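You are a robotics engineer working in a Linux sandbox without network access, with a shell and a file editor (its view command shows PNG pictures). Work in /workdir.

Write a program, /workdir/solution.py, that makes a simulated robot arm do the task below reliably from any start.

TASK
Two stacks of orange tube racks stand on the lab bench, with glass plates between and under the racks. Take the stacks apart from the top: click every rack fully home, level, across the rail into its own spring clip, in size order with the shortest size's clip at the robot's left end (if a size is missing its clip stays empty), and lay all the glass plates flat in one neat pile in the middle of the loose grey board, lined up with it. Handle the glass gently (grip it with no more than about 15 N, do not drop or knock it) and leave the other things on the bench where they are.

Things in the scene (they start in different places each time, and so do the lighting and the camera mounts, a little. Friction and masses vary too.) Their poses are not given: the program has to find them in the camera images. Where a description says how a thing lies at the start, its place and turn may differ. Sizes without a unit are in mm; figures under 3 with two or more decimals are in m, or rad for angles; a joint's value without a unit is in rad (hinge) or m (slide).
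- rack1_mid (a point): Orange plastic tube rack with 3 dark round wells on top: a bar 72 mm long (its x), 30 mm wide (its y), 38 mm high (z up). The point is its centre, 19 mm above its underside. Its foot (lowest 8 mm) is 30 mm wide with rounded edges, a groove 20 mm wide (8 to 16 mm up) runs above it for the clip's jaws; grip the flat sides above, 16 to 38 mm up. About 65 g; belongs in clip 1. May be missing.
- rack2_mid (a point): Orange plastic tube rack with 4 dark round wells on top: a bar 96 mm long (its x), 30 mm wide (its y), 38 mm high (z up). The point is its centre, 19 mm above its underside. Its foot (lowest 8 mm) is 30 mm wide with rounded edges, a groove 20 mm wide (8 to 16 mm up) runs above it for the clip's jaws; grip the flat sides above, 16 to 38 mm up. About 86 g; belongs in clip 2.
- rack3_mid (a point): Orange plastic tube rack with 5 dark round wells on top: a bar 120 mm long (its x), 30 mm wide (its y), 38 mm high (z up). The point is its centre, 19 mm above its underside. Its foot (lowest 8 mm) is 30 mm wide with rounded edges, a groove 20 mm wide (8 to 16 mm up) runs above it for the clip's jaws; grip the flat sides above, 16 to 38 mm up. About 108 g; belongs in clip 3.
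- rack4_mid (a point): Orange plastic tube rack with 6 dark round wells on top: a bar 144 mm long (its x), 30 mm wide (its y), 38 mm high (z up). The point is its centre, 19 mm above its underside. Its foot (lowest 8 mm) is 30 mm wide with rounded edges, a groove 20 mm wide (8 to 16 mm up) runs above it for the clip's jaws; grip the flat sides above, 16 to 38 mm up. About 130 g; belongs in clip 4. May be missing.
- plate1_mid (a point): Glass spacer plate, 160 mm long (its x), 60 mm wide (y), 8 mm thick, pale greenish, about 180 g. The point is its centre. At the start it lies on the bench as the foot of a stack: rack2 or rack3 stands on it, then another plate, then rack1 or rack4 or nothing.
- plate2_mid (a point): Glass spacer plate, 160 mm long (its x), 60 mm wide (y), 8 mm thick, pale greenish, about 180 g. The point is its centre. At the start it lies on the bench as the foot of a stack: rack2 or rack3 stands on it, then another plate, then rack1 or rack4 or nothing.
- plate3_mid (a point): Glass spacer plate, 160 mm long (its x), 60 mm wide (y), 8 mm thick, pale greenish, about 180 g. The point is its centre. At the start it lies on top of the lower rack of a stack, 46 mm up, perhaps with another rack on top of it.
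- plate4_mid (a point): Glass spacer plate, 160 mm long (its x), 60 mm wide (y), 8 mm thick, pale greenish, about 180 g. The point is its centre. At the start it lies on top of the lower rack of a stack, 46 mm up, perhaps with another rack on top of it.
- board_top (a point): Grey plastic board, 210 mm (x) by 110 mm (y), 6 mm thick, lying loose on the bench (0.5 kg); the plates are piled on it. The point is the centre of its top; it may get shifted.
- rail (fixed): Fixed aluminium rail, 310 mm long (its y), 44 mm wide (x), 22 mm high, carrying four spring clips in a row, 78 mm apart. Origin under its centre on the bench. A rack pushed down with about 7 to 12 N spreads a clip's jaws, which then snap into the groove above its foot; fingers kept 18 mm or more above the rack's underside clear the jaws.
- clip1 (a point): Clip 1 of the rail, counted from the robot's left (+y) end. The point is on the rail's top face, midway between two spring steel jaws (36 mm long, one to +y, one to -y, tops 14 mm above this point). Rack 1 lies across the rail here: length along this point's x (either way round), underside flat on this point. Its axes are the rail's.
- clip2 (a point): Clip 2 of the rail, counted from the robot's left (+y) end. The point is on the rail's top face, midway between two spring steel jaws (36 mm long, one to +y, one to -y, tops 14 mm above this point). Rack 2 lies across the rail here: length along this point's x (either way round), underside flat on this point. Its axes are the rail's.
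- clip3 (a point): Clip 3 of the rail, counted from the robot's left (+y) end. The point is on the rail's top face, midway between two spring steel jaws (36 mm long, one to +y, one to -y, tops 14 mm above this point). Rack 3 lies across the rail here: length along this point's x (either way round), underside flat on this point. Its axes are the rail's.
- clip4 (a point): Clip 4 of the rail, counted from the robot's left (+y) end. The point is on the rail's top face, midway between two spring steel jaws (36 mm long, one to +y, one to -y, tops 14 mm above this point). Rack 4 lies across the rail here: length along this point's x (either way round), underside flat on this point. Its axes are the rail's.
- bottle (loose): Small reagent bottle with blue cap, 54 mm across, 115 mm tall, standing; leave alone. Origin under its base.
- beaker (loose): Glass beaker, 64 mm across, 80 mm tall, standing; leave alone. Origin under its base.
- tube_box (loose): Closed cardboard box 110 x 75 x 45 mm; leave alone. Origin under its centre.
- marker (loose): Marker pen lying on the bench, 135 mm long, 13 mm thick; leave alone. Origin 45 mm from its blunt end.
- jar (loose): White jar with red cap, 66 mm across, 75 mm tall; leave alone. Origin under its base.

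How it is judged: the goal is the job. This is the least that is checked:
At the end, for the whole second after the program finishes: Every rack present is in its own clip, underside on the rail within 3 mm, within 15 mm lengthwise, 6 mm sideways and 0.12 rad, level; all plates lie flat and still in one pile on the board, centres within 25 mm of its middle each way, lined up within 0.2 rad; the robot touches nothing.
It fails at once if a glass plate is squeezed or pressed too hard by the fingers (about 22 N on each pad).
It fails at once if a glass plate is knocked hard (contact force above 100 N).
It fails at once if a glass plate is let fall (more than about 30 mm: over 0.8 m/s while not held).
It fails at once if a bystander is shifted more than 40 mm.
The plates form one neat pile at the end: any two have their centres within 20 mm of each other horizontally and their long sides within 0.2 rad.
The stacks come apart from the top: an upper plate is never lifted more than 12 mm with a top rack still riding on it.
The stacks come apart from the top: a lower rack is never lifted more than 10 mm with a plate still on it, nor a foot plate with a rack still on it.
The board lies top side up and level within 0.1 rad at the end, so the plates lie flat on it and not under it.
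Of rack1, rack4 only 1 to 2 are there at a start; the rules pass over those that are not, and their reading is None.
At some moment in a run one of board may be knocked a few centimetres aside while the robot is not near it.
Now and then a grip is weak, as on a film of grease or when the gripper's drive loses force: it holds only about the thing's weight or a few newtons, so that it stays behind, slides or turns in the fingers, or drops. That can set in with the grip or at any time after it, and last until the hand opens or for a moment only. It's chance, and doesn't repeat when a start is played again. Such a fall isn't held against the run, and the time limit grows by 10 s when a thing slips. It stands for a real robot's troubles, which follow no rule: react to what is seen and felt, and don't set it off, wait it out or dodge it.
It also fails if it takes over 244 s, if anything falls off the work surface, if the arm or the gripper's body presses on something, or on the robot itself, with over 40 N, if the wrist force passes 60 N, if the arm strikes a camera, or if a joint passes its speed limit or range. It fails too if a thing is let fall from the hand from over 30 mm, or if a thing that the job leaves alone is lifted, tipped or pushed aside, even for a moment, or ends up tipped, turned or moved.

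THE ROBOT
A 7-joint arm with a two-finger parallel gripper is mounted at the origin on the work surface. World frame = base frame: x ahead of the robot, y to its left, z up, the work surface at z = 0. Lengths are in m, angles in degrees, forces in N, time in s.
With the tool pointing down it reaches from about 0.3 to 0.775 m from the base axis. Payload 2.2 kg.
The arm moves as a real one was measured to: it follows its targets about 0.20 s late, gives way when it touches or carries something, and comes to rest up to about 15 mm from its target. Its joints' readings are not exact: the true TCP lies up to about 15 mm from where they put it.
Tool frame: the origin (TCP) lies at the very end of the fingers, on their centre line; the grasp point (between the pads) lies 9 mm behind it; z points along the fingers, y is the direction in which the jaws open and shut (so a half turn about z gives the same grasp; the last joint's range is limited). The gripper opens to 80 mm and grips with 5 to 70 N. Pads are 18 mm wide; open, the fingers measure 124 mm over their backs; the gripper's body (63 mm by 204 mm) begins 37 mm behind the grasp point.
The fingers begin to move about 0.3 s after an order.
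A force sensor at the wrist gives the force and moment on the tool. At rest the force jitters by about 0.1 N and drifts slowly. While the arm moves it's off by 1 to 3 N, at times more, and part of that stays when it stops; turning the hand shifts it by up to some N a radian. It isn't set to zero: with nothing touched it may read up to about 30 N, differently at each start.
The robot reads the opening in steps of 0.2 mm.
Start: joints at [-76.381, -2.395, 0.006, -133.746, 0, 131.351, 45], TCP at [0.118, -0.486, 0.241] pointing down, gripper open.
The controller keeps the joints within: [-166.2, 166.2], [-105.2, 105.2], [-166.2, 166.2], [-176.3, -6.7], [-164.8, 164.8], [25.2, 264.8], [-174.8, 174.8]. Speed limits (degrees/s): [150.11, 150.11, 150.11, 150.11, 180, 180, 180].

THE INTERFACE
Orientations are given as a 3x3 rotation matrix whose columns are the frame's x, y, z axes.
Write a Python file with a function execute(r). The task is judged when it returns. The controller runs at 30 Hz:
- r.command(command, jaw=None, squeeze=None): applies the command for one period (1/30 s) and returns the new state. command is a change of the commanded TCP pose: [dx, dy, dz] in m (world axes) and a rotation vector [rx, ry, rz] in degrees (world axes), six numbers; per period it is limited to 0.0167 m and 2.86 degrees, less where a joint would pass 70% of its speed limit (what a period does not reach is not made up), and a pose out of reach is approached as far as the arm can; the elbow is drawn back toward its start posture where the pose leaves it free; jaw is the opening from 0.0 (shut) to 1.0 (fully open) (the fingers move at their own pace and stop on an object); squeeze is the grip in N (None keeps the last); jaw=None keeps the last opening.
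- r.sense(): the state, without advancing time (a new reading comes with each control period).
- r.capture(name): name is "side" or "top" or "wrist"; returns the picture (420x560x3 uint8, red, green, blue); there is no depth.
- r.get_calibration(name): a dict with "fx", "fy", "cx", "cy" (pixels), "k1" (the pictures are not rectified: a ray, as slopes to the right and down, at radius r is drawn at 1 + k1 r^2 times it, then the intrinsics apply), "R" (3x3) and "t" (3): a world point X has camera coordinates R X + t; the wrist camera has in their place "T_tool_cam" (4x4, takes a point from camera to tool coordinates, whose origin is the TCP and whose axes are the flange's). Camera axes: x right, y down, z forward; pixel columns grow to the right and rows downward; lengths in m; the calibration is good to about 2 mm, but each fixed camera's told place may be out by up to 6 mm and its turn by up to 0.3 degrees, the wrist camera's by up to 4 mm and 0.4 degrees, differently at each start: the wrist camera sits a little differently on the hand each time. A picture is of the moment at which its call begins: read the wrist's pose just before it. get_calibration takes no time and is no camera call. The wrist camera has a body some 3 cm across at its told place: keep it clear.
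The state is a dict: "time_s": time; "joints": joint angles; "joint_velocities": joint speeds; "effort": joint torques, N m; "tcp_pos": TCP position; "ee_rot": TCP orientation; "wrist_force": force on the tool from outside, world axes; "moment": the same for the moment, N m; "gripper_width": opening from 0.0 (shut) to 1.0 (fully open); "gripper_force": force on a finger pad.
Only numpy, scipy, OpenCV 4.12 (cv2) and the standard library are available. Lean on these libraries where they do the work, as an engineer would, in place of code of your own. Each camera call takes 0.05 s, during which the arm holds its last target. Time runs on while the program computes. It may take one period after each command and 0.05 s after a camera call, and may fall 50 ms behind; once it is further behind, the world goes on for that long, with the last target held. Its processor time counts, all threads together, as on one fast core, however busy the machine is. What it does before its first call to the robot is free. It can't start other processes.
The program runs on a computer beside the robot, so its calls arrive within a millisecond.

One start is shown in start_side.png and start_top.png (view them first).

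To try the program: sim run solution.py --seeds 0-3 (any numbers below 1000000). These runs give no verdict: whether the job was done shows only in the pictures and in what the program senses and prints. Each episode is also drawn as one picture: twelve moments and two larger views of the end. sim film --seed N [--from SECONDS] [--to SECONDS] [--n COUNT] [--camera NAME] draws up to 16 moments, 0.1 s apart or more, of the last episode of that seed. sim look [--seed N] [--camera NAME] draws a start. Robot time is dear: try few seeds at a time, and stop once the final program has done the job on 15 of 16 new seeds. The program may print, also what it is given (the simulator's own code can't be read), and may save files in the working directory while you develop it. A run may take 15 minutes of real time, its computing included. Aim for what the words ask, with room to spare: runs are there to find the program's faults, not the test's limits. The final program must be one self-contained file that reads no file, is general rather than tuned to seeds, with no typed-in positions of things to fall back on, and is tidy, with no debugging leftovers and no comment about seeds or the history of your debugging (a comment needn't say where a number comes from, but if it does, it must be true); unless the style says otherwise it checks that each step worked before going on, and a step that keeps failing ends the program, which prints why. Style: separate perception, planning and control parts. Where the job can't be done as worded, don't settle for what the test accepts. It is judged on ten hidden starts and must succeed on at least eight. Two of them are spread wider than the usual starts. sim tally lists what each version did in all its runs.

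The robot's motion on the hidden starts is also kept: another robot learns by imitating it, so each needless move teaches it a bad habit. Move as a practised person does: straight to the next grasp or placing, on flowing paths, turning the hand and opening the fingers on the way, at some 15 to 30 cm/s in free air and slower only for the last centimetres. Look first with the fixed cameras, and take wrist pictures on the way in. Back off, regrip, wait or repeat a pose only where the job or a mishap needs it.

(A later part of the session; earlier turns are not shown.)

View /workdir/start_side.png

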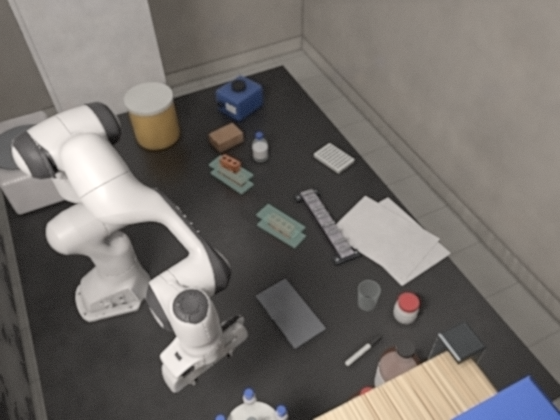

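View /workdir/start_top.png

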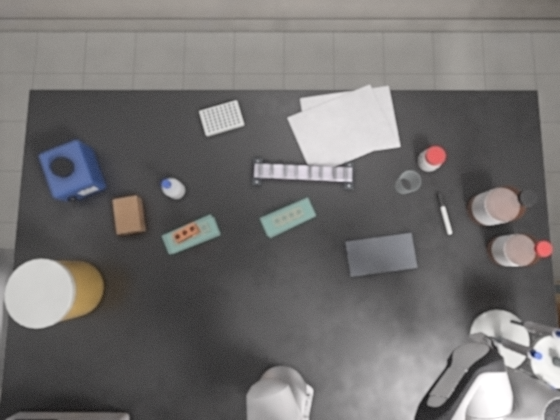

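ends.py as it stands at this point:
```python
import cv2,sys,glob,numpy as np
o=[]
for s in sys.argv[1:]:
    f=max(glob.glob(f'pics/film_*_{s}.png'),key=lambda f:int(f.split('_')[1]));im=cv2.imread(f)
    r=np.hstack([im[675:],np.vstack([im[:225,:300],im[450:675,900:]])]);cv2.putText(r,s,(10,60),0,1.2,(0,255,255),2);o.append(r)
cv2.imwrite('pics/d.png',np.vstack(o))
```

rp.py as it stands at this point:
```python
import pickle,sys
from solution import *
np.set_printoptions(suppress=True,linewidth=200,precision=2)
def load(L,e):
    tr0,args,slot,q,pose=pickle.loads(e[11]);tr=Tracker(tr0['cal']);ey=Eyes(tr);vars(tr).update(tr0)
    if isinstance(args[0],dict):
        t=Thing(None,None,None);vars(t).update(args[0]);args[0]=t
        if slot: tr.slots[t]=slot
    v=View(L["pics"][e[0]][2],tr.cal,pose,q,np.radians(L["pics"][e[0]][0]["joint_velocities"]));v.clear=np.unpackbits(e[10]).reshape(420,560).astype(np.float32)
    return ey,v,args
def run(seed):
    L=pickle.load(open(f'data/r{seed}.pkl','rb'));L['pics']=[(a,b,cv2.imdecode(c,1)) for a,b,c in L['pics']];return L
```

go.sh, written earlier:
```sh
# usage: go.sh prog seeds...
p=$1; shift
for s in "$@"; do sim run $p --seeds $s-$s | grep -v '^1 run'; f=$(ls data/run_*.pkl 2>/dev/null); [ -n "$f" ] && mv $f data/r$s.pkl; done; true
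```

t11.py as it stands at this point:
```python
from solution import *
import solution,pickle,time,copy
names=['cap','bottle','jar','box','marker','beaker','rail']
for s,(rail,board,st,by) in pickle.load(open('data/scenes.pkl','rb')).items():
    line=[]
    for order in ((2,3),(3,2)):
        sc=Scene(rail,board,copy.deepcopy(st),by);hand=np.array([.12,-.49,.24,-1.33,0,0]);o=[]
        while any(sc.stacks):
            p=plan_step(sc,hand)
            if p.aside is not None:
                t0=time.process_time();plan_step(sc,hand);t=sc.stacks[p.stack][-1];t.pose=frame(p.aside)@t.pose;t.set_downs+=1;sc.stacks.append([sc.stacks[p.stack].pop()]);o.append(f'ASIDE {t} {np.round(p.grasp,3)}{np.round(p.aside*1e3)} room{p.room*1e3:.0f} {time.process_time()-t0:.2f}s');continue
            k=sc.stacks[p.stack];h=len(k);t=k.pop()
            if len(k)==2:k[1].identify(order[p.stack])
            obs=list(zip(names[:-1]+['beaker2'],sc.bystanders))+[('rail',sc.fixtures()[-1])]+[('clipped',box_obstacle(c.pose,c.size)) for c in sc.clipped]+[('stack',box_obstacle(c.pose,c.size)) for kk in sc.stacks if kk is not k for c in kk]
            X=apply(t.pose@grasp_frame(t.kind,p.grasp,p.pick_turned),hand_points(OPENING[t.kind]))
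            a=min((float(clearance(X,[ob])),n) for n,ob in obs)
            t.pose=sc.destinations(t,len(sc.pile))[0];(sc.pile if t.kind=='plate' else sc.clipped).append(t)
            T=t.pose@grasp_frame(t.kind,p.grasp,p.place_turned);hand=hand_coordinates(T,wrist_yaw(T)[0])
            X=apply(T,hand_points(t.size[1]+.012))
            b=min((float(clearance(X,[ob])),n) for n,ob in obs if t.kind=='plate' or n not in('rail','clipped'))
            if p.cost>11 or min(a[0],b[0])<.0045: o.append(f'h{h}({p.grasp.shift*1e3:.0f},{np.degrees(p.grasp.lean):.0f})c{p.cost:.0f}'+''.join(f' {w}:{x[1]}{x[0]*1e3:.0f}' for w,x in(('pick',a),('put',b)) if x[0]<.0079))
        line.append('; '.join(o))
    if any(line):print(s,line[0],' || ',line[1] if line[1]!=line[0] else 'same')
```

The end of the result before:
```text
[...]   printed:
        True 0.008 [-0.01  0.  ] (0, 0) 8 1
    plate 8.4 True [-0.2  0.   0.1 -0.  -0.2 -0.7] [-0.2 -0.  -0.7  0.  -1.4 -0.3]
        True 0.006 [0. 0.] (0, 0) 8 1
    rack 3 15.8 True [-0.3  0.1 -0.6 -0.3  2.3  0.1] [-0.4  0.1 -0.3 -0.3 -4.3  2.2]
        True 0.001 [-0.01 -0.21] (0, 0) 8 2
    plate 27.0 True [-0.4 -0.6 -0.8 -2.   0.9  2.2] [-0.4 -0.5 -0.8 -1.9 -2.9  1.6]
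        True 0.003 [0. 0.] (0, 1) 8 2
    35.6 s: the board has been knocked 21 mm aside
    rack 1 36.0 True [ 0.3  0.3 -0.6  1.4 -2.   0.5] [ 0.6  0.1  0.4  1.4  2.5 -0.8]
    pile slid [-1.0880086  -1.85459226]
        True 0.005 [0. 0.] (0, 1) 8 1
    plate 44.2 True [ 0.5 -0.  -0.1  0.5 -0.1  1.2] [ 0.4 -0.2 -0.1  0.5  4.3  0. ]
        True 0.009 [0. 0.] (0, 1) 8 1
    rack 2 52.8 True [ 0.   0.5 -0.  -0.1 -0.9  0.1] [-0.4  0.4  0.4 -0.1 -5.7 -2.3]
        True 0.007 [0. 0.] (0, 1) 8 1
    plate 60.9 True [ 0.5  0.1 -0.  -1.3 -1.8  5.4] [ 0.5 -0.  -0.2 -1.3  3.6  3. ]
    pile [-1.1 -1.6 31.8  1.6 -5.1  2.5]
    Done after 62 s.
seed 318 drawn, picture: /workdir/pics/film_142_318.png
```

```bash
cd /workdir && md5sum solution.py; sim run solution.py --seeds 320-323; sim tally | tail -1; python ends.py 320 321 322 323
```

View /workdir/pics/d.png

```text
410a6b404a086ee6eaf0f3521e9ccc61  solution.py
seed 320: ran (63.35 s, 0.35 s of it while the program computed)
  peaks (forces smoothed over 0.04 s; joint_speed as a share of its limit): {'wrist_N': 28.59, 'joint_speed': 0.53}
  printed:
    21.2 s: the grip on plate is weak
    39.1 s: the board has been knocked 15 mm aside
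    Done after 62 s.
seed 321: ran (69.29 s, 0.46 s of it while the program computed)
  peaks (forces smoothed over 0.04 s; joint_speed as a share of its limit): {'wrist_N': 15.64, 'joint_speed': 0.71}
  printed:
    22.2 s: the board has been knocked 28 mm aside
    42.0 s: plate slipped out of the fingers
    Done after 68 s.
seed 322: ran (64.52 s, 0.33 s of it while the program computed)
  peaks (forces smoothed over 0.04 s; joint_speed as a share of its limit): {'wrist_N': 15.35, 'joint_speed': 0.5}
  printed:
    19.2 s: the board has been knocked 72 mm aside
    19.2 s: the knocked board leaves too little room
    44.0 s: the grip on rack 2 is weak
    Done after 63 s.
seed 323: ran (59.88 s, 0.38 s of it while the program computed)
  peaks (forces smoothed over 0.04 s; joint_speed as a share of its limit): {'wrist_N': 13.91, 'joint_speed': 0.47}
  printed:
    38.4 s: the board has been knocked 17 mm aside
    Done after 58 s.
seed 320 drawn, picture: /workdir/pics/film_146_320.png
seed 321 drawn, picture: /workdir/pics/film_146_321.png
seed 322 drawn, picture: /workdir/pics/film_146_322.png
seed 323 drawn, picture: /workdir/pics/film_146_323.png
4 run
version 29, solution.py as it stands: 4 runs, on seeds 320-323; peak wrist force 29 N, highest fall 0 mm, largest shift of a thing to be left alone 0 mm
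```

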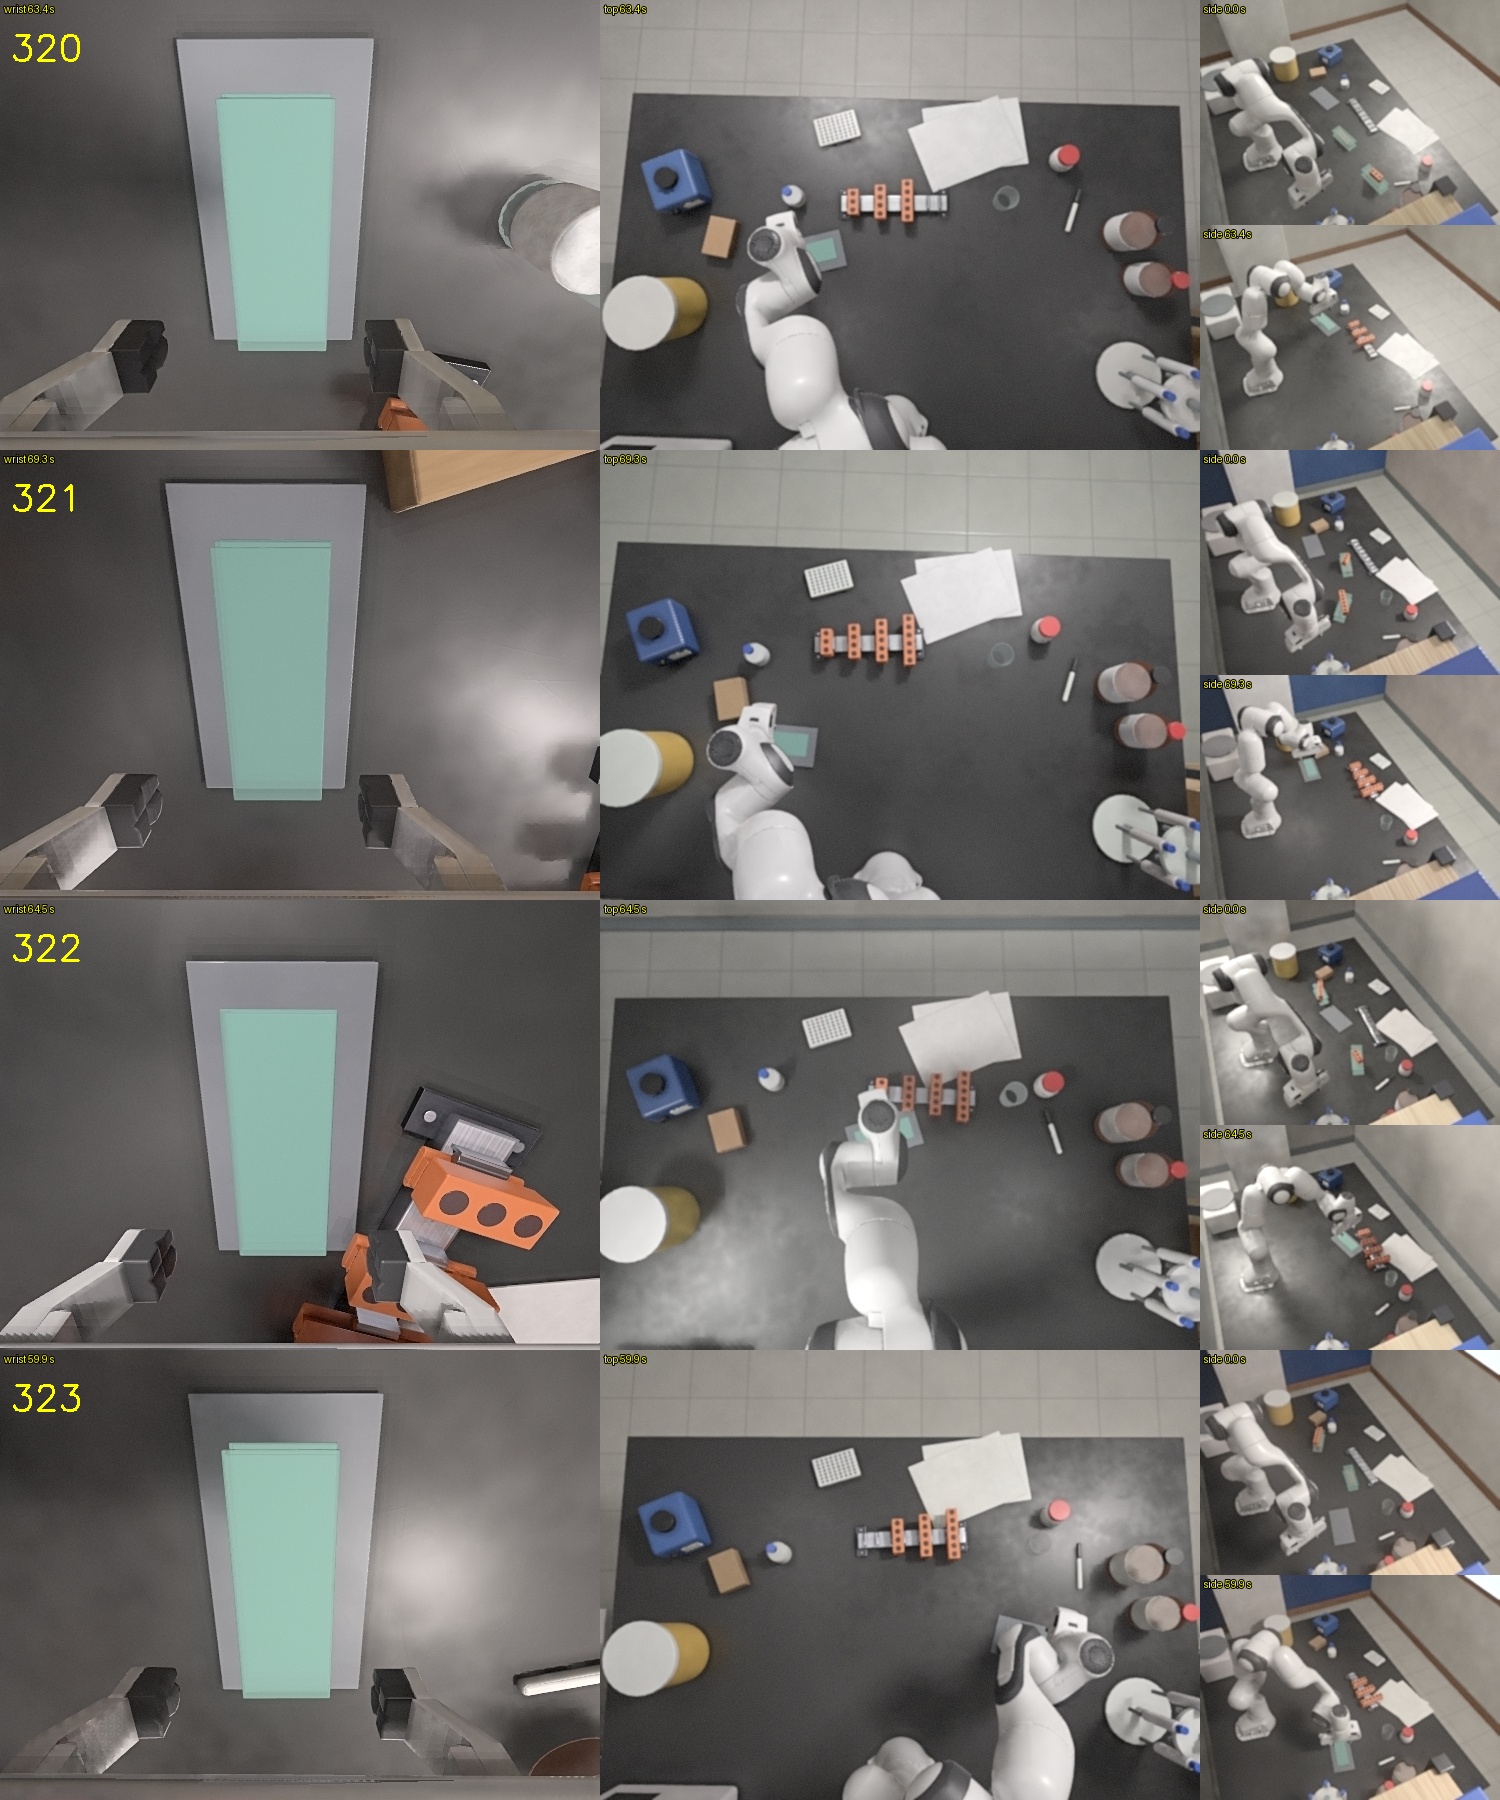

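```bash
cd /workdir && sim run solution.py --seeds 324-327; sim tally | tail -1; python ends.py 324 325 326 327
```

View /workdir/pics/d.png

```text
seed 324: ran (66.7 s, 0.47 s of it while the program computed)
  peaks (forces smoothed over 0.04 s; joint_speed as a share of its limit): {'wrist_N': 17.79, 'joint_speed': 0.45}
  printed:
    25.6 s: the board has been knocked 17 mm aside
    Done after 65 s.
seed 325: ran (62.35 s, 0.43 s of it while the program computed)
  peaks (forces smoothed over 0.04 s; joint_speed as a share of its limit): {'wrist_N': 15.62, 'joint_speed': 0.43}
  printed:
    28.0 s: the grip on plate is weak
    29.4 s: the grip on plate is weak
    39.4 s: the grip on rack 3 is weak
    Done after 61 s.
seed 326: ran (43.08 s, 0.34 s of it while the program computed)
  peaks (forces smoothed over 0.04 s; joint_speed as a share of its limit): {'wrist_N': 16.44, 'joint_speed': 0.33}
  printed:
    4.4 s: the grip on rack 1 is weak
    21.4 s: the grip on rack 2 is weak
    29.6 s: the board has been knocked 30 mm aside
    37.7 s: rack is not where it was expected
    Stopped: rack cannot be seen.
seed 327: ran (69.63 s, 0.56 s of it while the program computed)
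  peaks (forces smoothed over 0.04 s; joint_speed as a share of its limit): {'wrist_N': 17.59, 'joint_speed': 0.5}
  printed:
    10.4 s: the grip on rack 1 is weak
    14.6 s: the board has been knocked 58 mm aside
    25.6 s: the grip on rack 2 is weak
    Done after 68 s.
seed 324 drawn, picture: /workdir/pics/film_150_324.png
seed 325 drawn, picture: /workdir/pics/film_150_325.png
seed 326 drawn, picture: /workdir/pics/film_150_326.png
seed 327 drawn, picture: /workdir/pics/film_150_327.png
4 run
version 29, solution.py as it stands: 8 runs, on seeds 320-327; peak wrist force 29 N, highest fall 0 mm, largest shift of a thing to be left alone 0 mm
```

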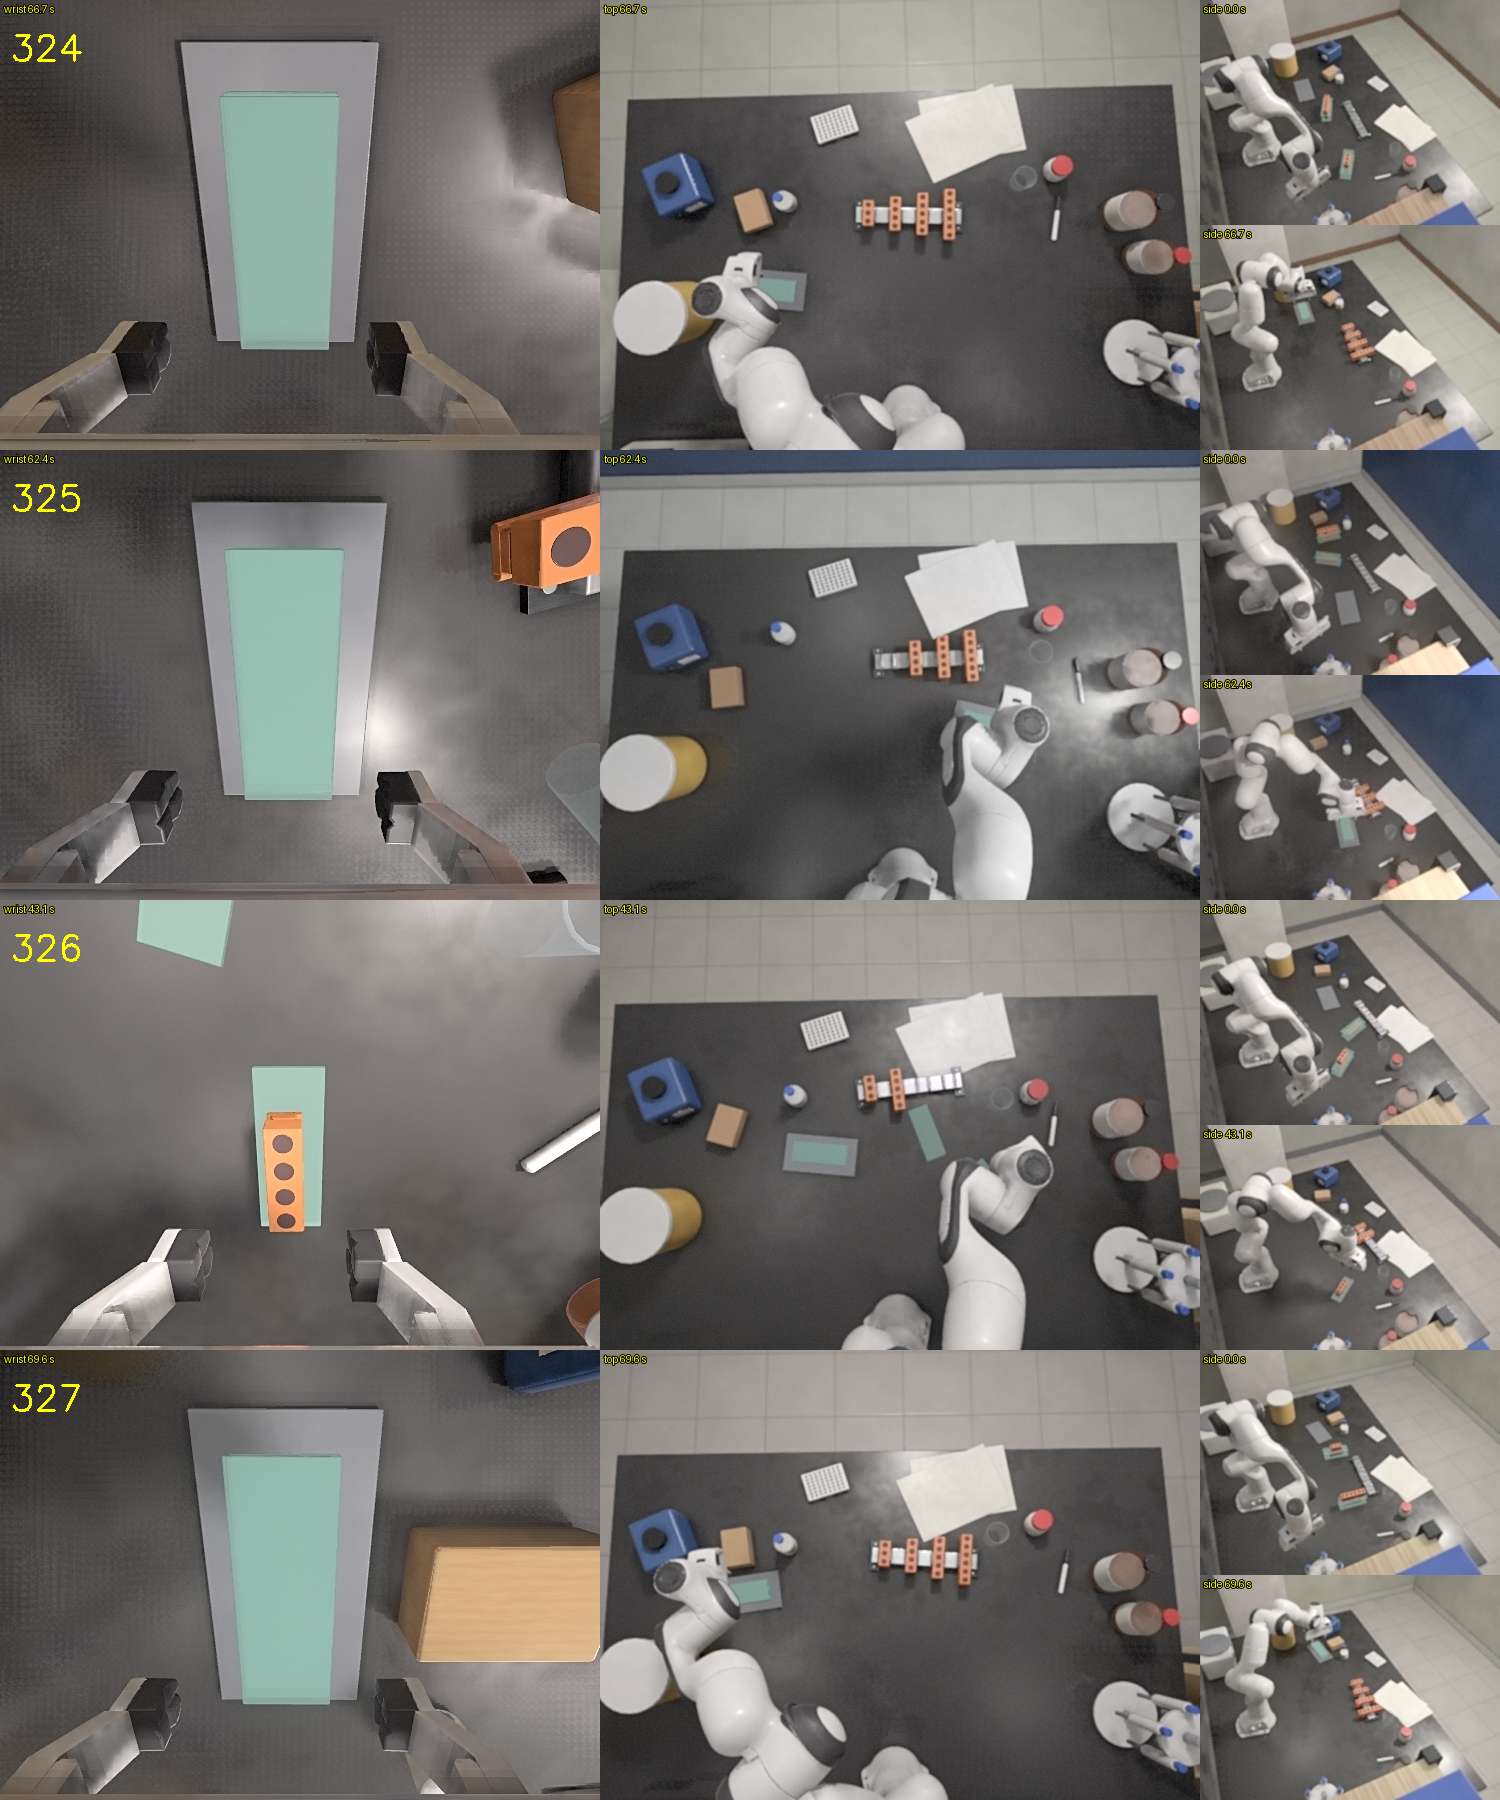

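```bash
cd /workdir && sh go.sh dev.py 326; python an.py 326 ei 9 27 | cut -c1-110
```

View /workdir/pics/i.png

```text
seed 326: ran (63.66 s, 0.89 s of it while the program computed)
  peaks (forces smoothed over 0.04 s; joint_speed as a share of its limit): {'wrist_N': 17.07, 'joint_speed': 0.39}
  printed:
        True 0.009 [0. 0.] (0, 0) 8 1
    rack 1 8.5 True [-0.4  0.4 -0.7 -0.7  2.8 -5.6] [-0.6  0.4 -0.6 -0.7 -0.9  3. ]
        True 0.001 [0. 0.] (0, 0) 8 0
    plate 15.8 True [-0.5 -0.2 -0.1 -0.  -0.1  2.3] [-0.4 -0.2  0.  -0.1 -0.7  1.3]
        True 0.013 [0. 0.] (0, 0) 8 0
    22.1 s: the board has been knocked 28 mm aside
    rack 3 22.5 True [-0.3  0.3 -0.6 -0.6  2.  -0.7] [-0.3  0.3 -0.2 -0.6  4.4 -0.5]
    26.1 s: the grip on plate is weak
    pile slid [ 2.34560784 -3.56805793]
        True 0.001 [0. 0.] (0, 0) 8 0
    plate 31.5 True [-0.5  0.3 -0.7  1.3  0.5 -0.5] [ 0.2 -0.1 -0.7  1.2 -1.6 -0.2]
        True 0.010 [0. 0.] (0, 0) 8 0
    rack 2 39.8 True [-0.4  0.3 -0.6 -0.2  2.5 -0. ] [-0.4  0.3 -0.2 -0.2  1.5  1.1]
    43.0 s: the grip on plate is weak
    44.6 s: plate slipped out of the fingers
        True 0.000 [0. 0.] (0, 0) 8 0
    plate 52.4 True [ 0.6  0.7  0.4  0.4 -0.3  0.5] [ 1.7  0.7  0.1  0.4 -3.7 -2.1]
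        True 0.007 [0. 0.] (0, 0) 8 1
    plate 60.5 True [-0.4  0.4 -0.6  0.6  1.1 -4.3] [-0.3  0.  -0.6  0.6 -1.8 -1.2]
    pile [ 3.5 -3.6 31.4  0.3  1.7 -1. ]
    Done after 61 s.
seed 326 drawn, picture: /workdir/pics/film_151_326.png
11 9.43 see_flat plate True 19ms [(array([546.78, -96.29,  54.49]), 18.7)] [ 0.2   0.38  0.18 -0.28  1.31 -0.5
12 9.64 see_flat plate True 31ms [(array([ 523.34, -103.64,   54.15]), 17.6)] [ 0.21  0.35  0.18 -0.26  1.28 -
12 9.64 see_fingers  True 8ms [] [ 0.21  0.34  0.18 -0.26  1.24 -0.75 -0.25] [ 1.44 -1.13 -0.82  8.48 -1.74  1
13 9.86 see_flat plate True 11ms [(array([ 523.56, -103.52,   54.12]), 17.7)] [ 0.21  0.34  0.18 -0.26  1.24 -
13 9.86 peek rack 3 None 7ms [(array([ 527.6 , -101.14,   46.  ]), 20.0)] [ 0.21  0.34  0.18 -0.26  1.24 -0.76
13 9.86 see_fingers  False 7ms [] [ 0.21  0.34  0.18 -0.26  1.24 -0.76 -0.26] [ 1.44 -1.11 -0.82  8.7  -1.76  
15 13.79 see_flat board True 31ms [(array([496.24, 229.96,   5.97]), 83.3)] [ 0.1   0.32  0.29 -0.26  1.24 -0.
15 13.79 see_plate_close plate True 12ms [(array([506.48, 130.7 ,  84.91]), 64.0)] [ 0.11  0.32  0.29 -0.26  1
16 14.01 see_flat board True 11ms [(array([496.64, 229.89,   5.96]), 83.3)] [ 0.03  0.34  0.36 -0.23  1.31 -0.
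16 14.01 see_plate_close plate True 12ms [(array([502.25, 184.81,  81.67]), 74.7)] [ 0.03  0.34  0.36 -0.23  1
17 14.22 see_flat board True 11ms [(array([496.72, 230.09,   5.96]), 83.4)] [-0.02  0.35  0.41 -0.22  1.35 -0.
17 14.22 see_plate_close plate True 7ms [(array([495.99, 222.57,  64.79]), 81.8)] [-0.02  0.35  0.4  -0.22  1.
18 14.44 see_flat board True 16ms [(array([496.69, 230.39,   5.95]), 83.4)] [-0.02  0.32  0.4  -0.26  1.42 -0.
18 14.44 see_plate_close plate True 12ms [(array([496.45, 229.25,  38.31]), 83.0)] [-0.02  0.32  0.4  -0.26  1
19 15.76 see_plate_close plate True 7ms [(array([496.86, 229.93,  13.97]), 83.5)] [-0.02  0.32  0.4  -0.26  1.
20 17.21 see_rack rack 3 False 7ms [(array([ 527.6 , -101.14,   46.  ]), 20.0)] [-0.02  0.32  0.4  -0.26  1.41
20 17.21 see_fingers  True 7ms [] [-0.03  0.33  0.4  -0.26  1.42 -0.7  -0.5 ] [ 1.37 -1.27 -1.08  6.41 -0.33  
21 17.43 see_rack rack 3 False 7ms [(array([ 527.6 , -101.14,   46.  ]), 20.0)] [-0.03  0.33  0.4  -0.26  1.42
21 17.43 see_fingers  True 7ms [] [-0.03  0.34  0.4  -0.25  1.43 -0.7  -0.51] [ 1.41 -1.3  -1.14  6.18 -0.33  
22 17.64 see_rack rack 3 True 11ms [(array([ 528.77, -101.13,   45.96]), 21.2)] [-0.03  0.34  0.39 -0.25  1.43
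22 17.64 see_flat plate True 19ms [(array([ 530.65, -102.03,    8.22]), 19.4)] [-0.09  0.35  0.46 -0.26  1.44 
22 17.64 see_fingers  True 7ms [] [-0.1   0.36  0.46 -0.26  1.45 -0.72 -0.53] [ 1.46 -1.34 -1.19  5.73 -0.49  
23 19.93 see_rail rail True 7ms [(array([669.01, -54.99,  22.01]), 5.7)] [-0.17  0.35  0.51 -0.28  1.56 -0.73 
23 19.93 see_rack_close rack 3 True 7ms [(array([566.08, -99.02, 104.  ]), 17.6)] [-0.17  0.35  0.51 -0.28  1.
24 20.18 see_rail rail True 12ms [(array([668.83, -55.01,  22.03]), 5.7)] [-0.19  0.34  0.54 -0.3   1.66 -0.74
24 20.18 see_rack_close rack 3 True 11ms [(array([619.2 , -95.66, 129.15]), 11.1)] [-0.19  0.34  0.54 -0.3   1
25 20.39 see_rail rail True 8ms [(array([668.9 , -54.97,  22.04]), 5.7)] [-0.21  0.36  0.58 -0.29  1.7  -0.74 
25 20.39 see_rack_close rack 3 True 7ms [(array([659.33, -93.91, 114.14]), 7.0)] [-0.21  0.36  0.58 -0.29  1.7
27 22.46 see_rack_close rack 3 True 8ms [(array([672.45, -93.55,  59.89]), 5.6)] [-0.21  0.36  0.58 -0.29  1.7
28 23.98 see_flat plate True 27ms [(array([ 365.97, -287.84,   53.89]), 35.0)] [-0.21  0.36  0.58 -0.28  1.69 
28 23.98 see_fingers  True 4ms [] [-0.21  0.36  0.58 -0.27  1.69 -0.75 -0.63] [ 1.6  -1.44 -1.04  4.57 -2.63  
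29 24.19 see_flat plate True 12ms [(array([ 366.11, -288.07,   53.6 ]), 35.1)] [-0.2   0.38  0.58 -0.24  1.66 
29 24.19 peek rack 2 None 7ms [(array([ 361.65, -286.14,   46.  ]), 35.0)] [-0.2   0.38  0.58 -0.24  1.66 -0.7
29 24.19 see_fingers  True 7ms [] [-0.21  0.38  0.58 -0.24  1.66 -0.72 -0.61] [ 1.64 -1.4  -0.97  5.09 -3.4   
30 24.41 see_flat plate True 11ms [(array([ 366.83, -288.02,   53.64]), 35.1)] [-0.17  0.41  0.53 -0.19  1.77 
30 24.41 see_fingers  True 11ms [] [-0.17  0.4   0.53 -0.19  1.77 -0.74 -0.72] [ 1.6  -1.46 -0.93  4.42 -3.18 
32 26.68 see_plate_close plate True 7ms [(array([ 367.31, -287.26,   53.18]), 35.0)] [-0.18  0.41  0.53 -0.18 
22 pictures
```

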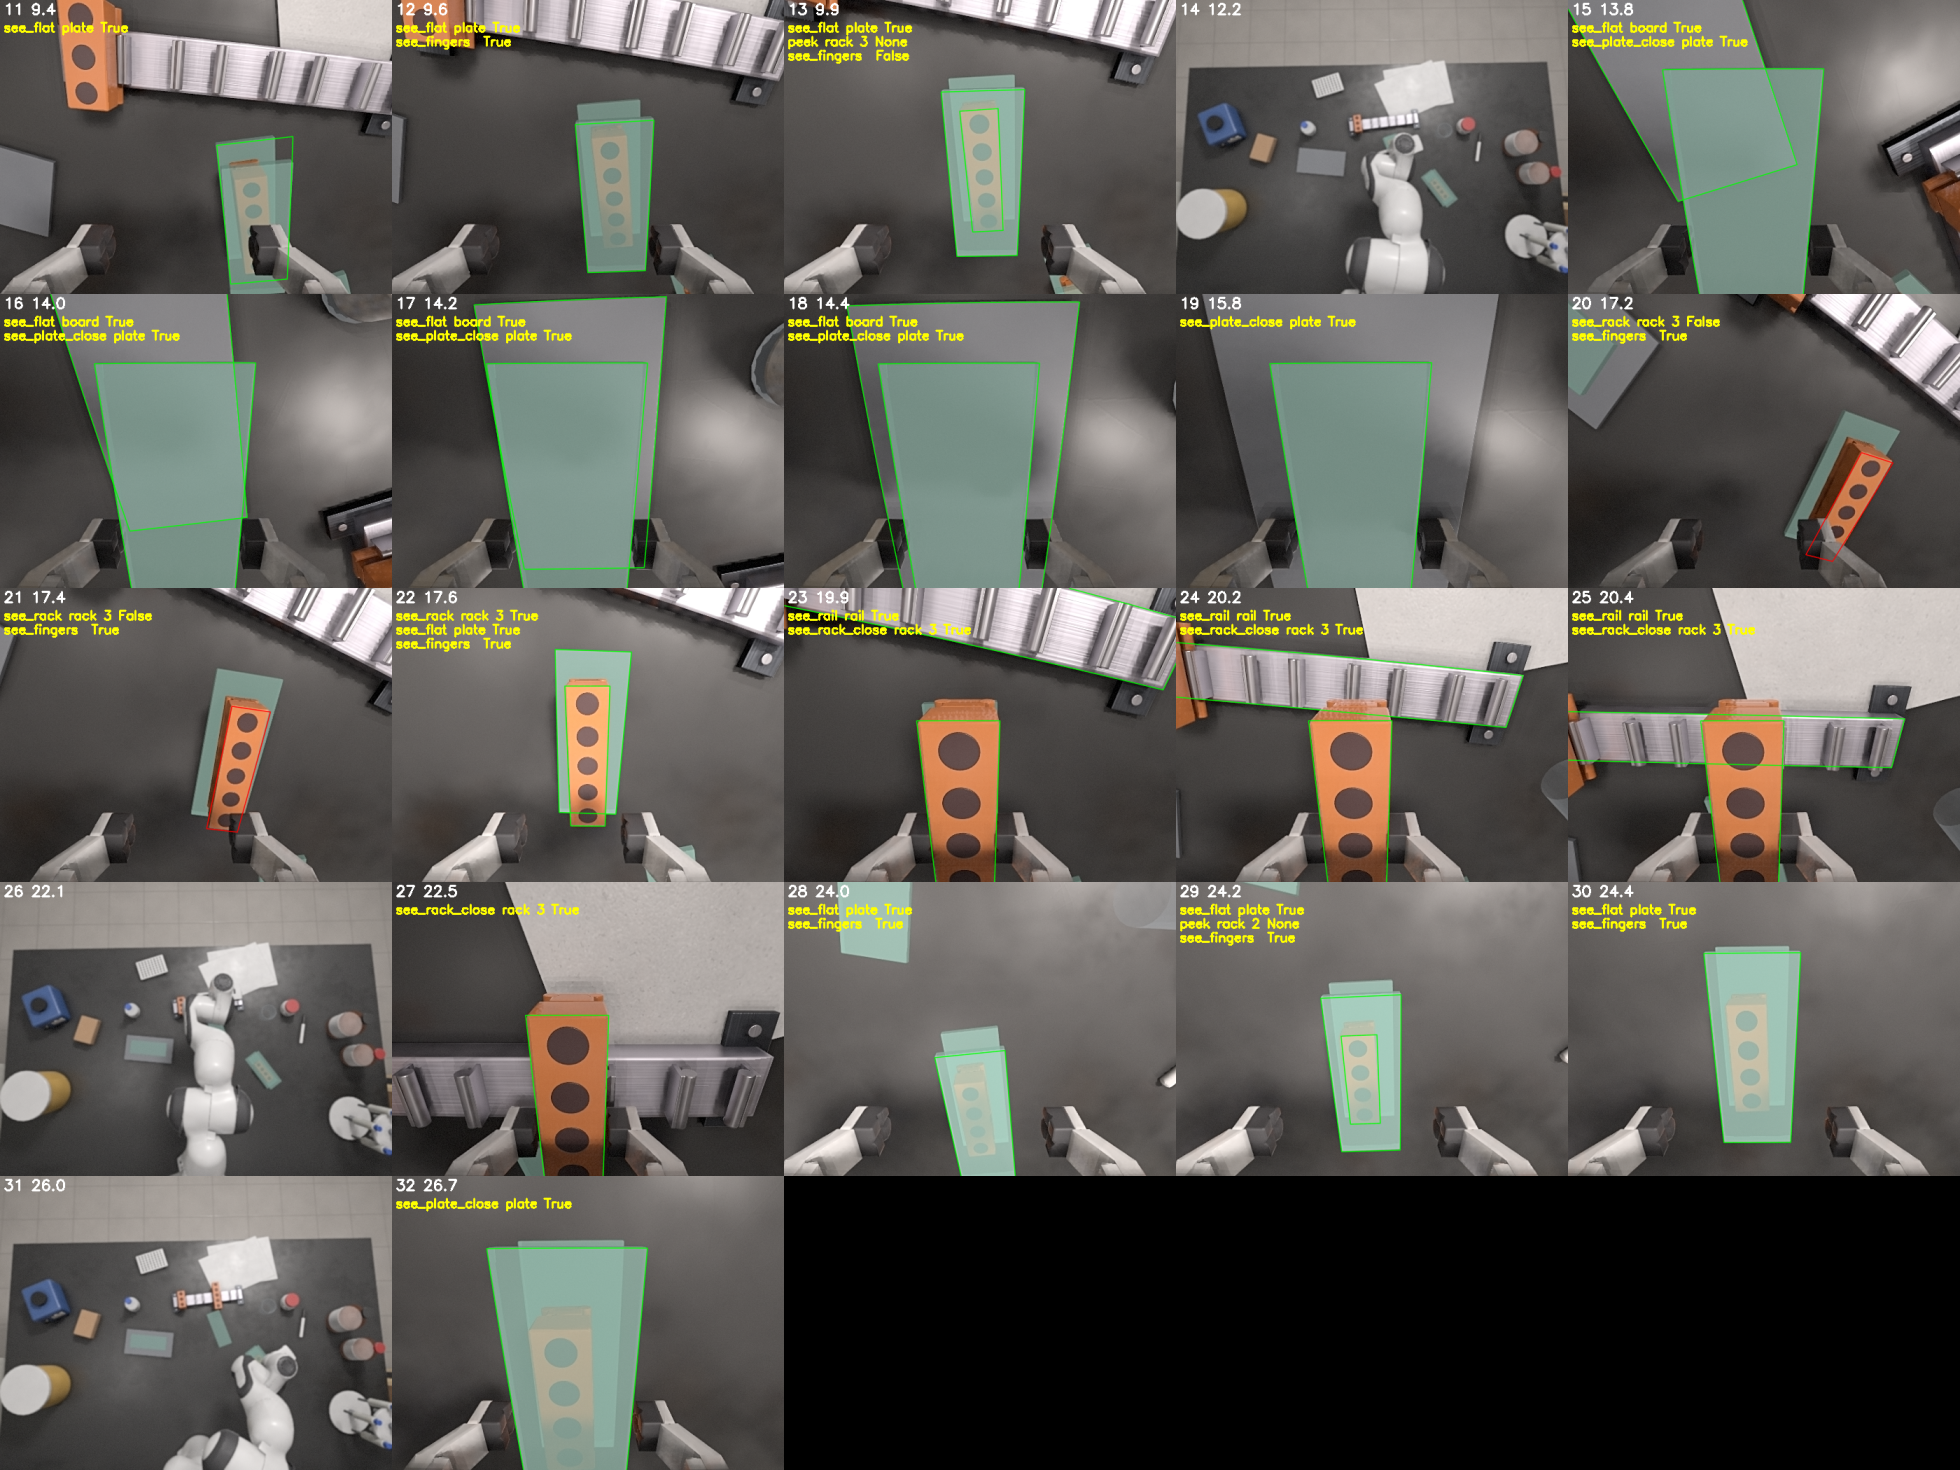

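```bash
cd /workdir && cat > t34.py <<'E'
from rp import *
L=run('326')
for e in L['ev']:
    if e[0] in (20,21,22) and e[2]=='see_rack':
        for nums in ((2,3),(2,)):
            ey,v,a=load(L,e);a[0].number=None;print(e[0],nums,ey.see_rack(v,a[0],nums),a[0].number)
    if e[0] in (11,12,13) and e[2]=='see_flat':
        ey,v,a=load(L,e);r=Thing('rack',RACK[3],frame((.523,-.103,.046),.32));ey.peek(v,r,(2,3));print('peek',e[0],r.number,r.pose[:3,3])
E
python t34.py; sed 's/if len(k)==2:k\[1\].identify(order\[p.stack\])/if len(k)==1:t.identify(order[p.stack] if p.stack<2 else t.number or 2)/; s/t.set_downs+=1;/t.set_downs+=1;(t.kind=="rack" and not t.number) and t.identify(order[p.stack]);/' t11.py > t11b.py; python t11b.py > /tmp/b.txt; python t11.py > /tmp/new.txt; diff <(sed 's/ 0\.[0-9]*s//g' /tmp/new.txt) <(sed 's/ 0\.[0-9]*s//g' /tmp/b.txt)
```

```text
peek 11 None [ 0.52 -0.1   0.05]
peek 12 3 [ 0.53 -0.1   0.05]
peek 13 None [ 0.53 -0.1   0.05]
20 (2, 3) False None
20 (2,) False None
21 (2, 3) True 2
21 (2,) True 2
22 (2, 3) True 3
22 (2,) False None
9c9
< 209 ASIDE plate [0.066 0.   ][-50.   0.   0.] room8  ||  same
---
> 209 ASIDE plate [0.066 0.   ][-50.   0.   0.] room8  ||  ASIDE plate [0.066 0.   ][-50.   0.   0.] room8
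```

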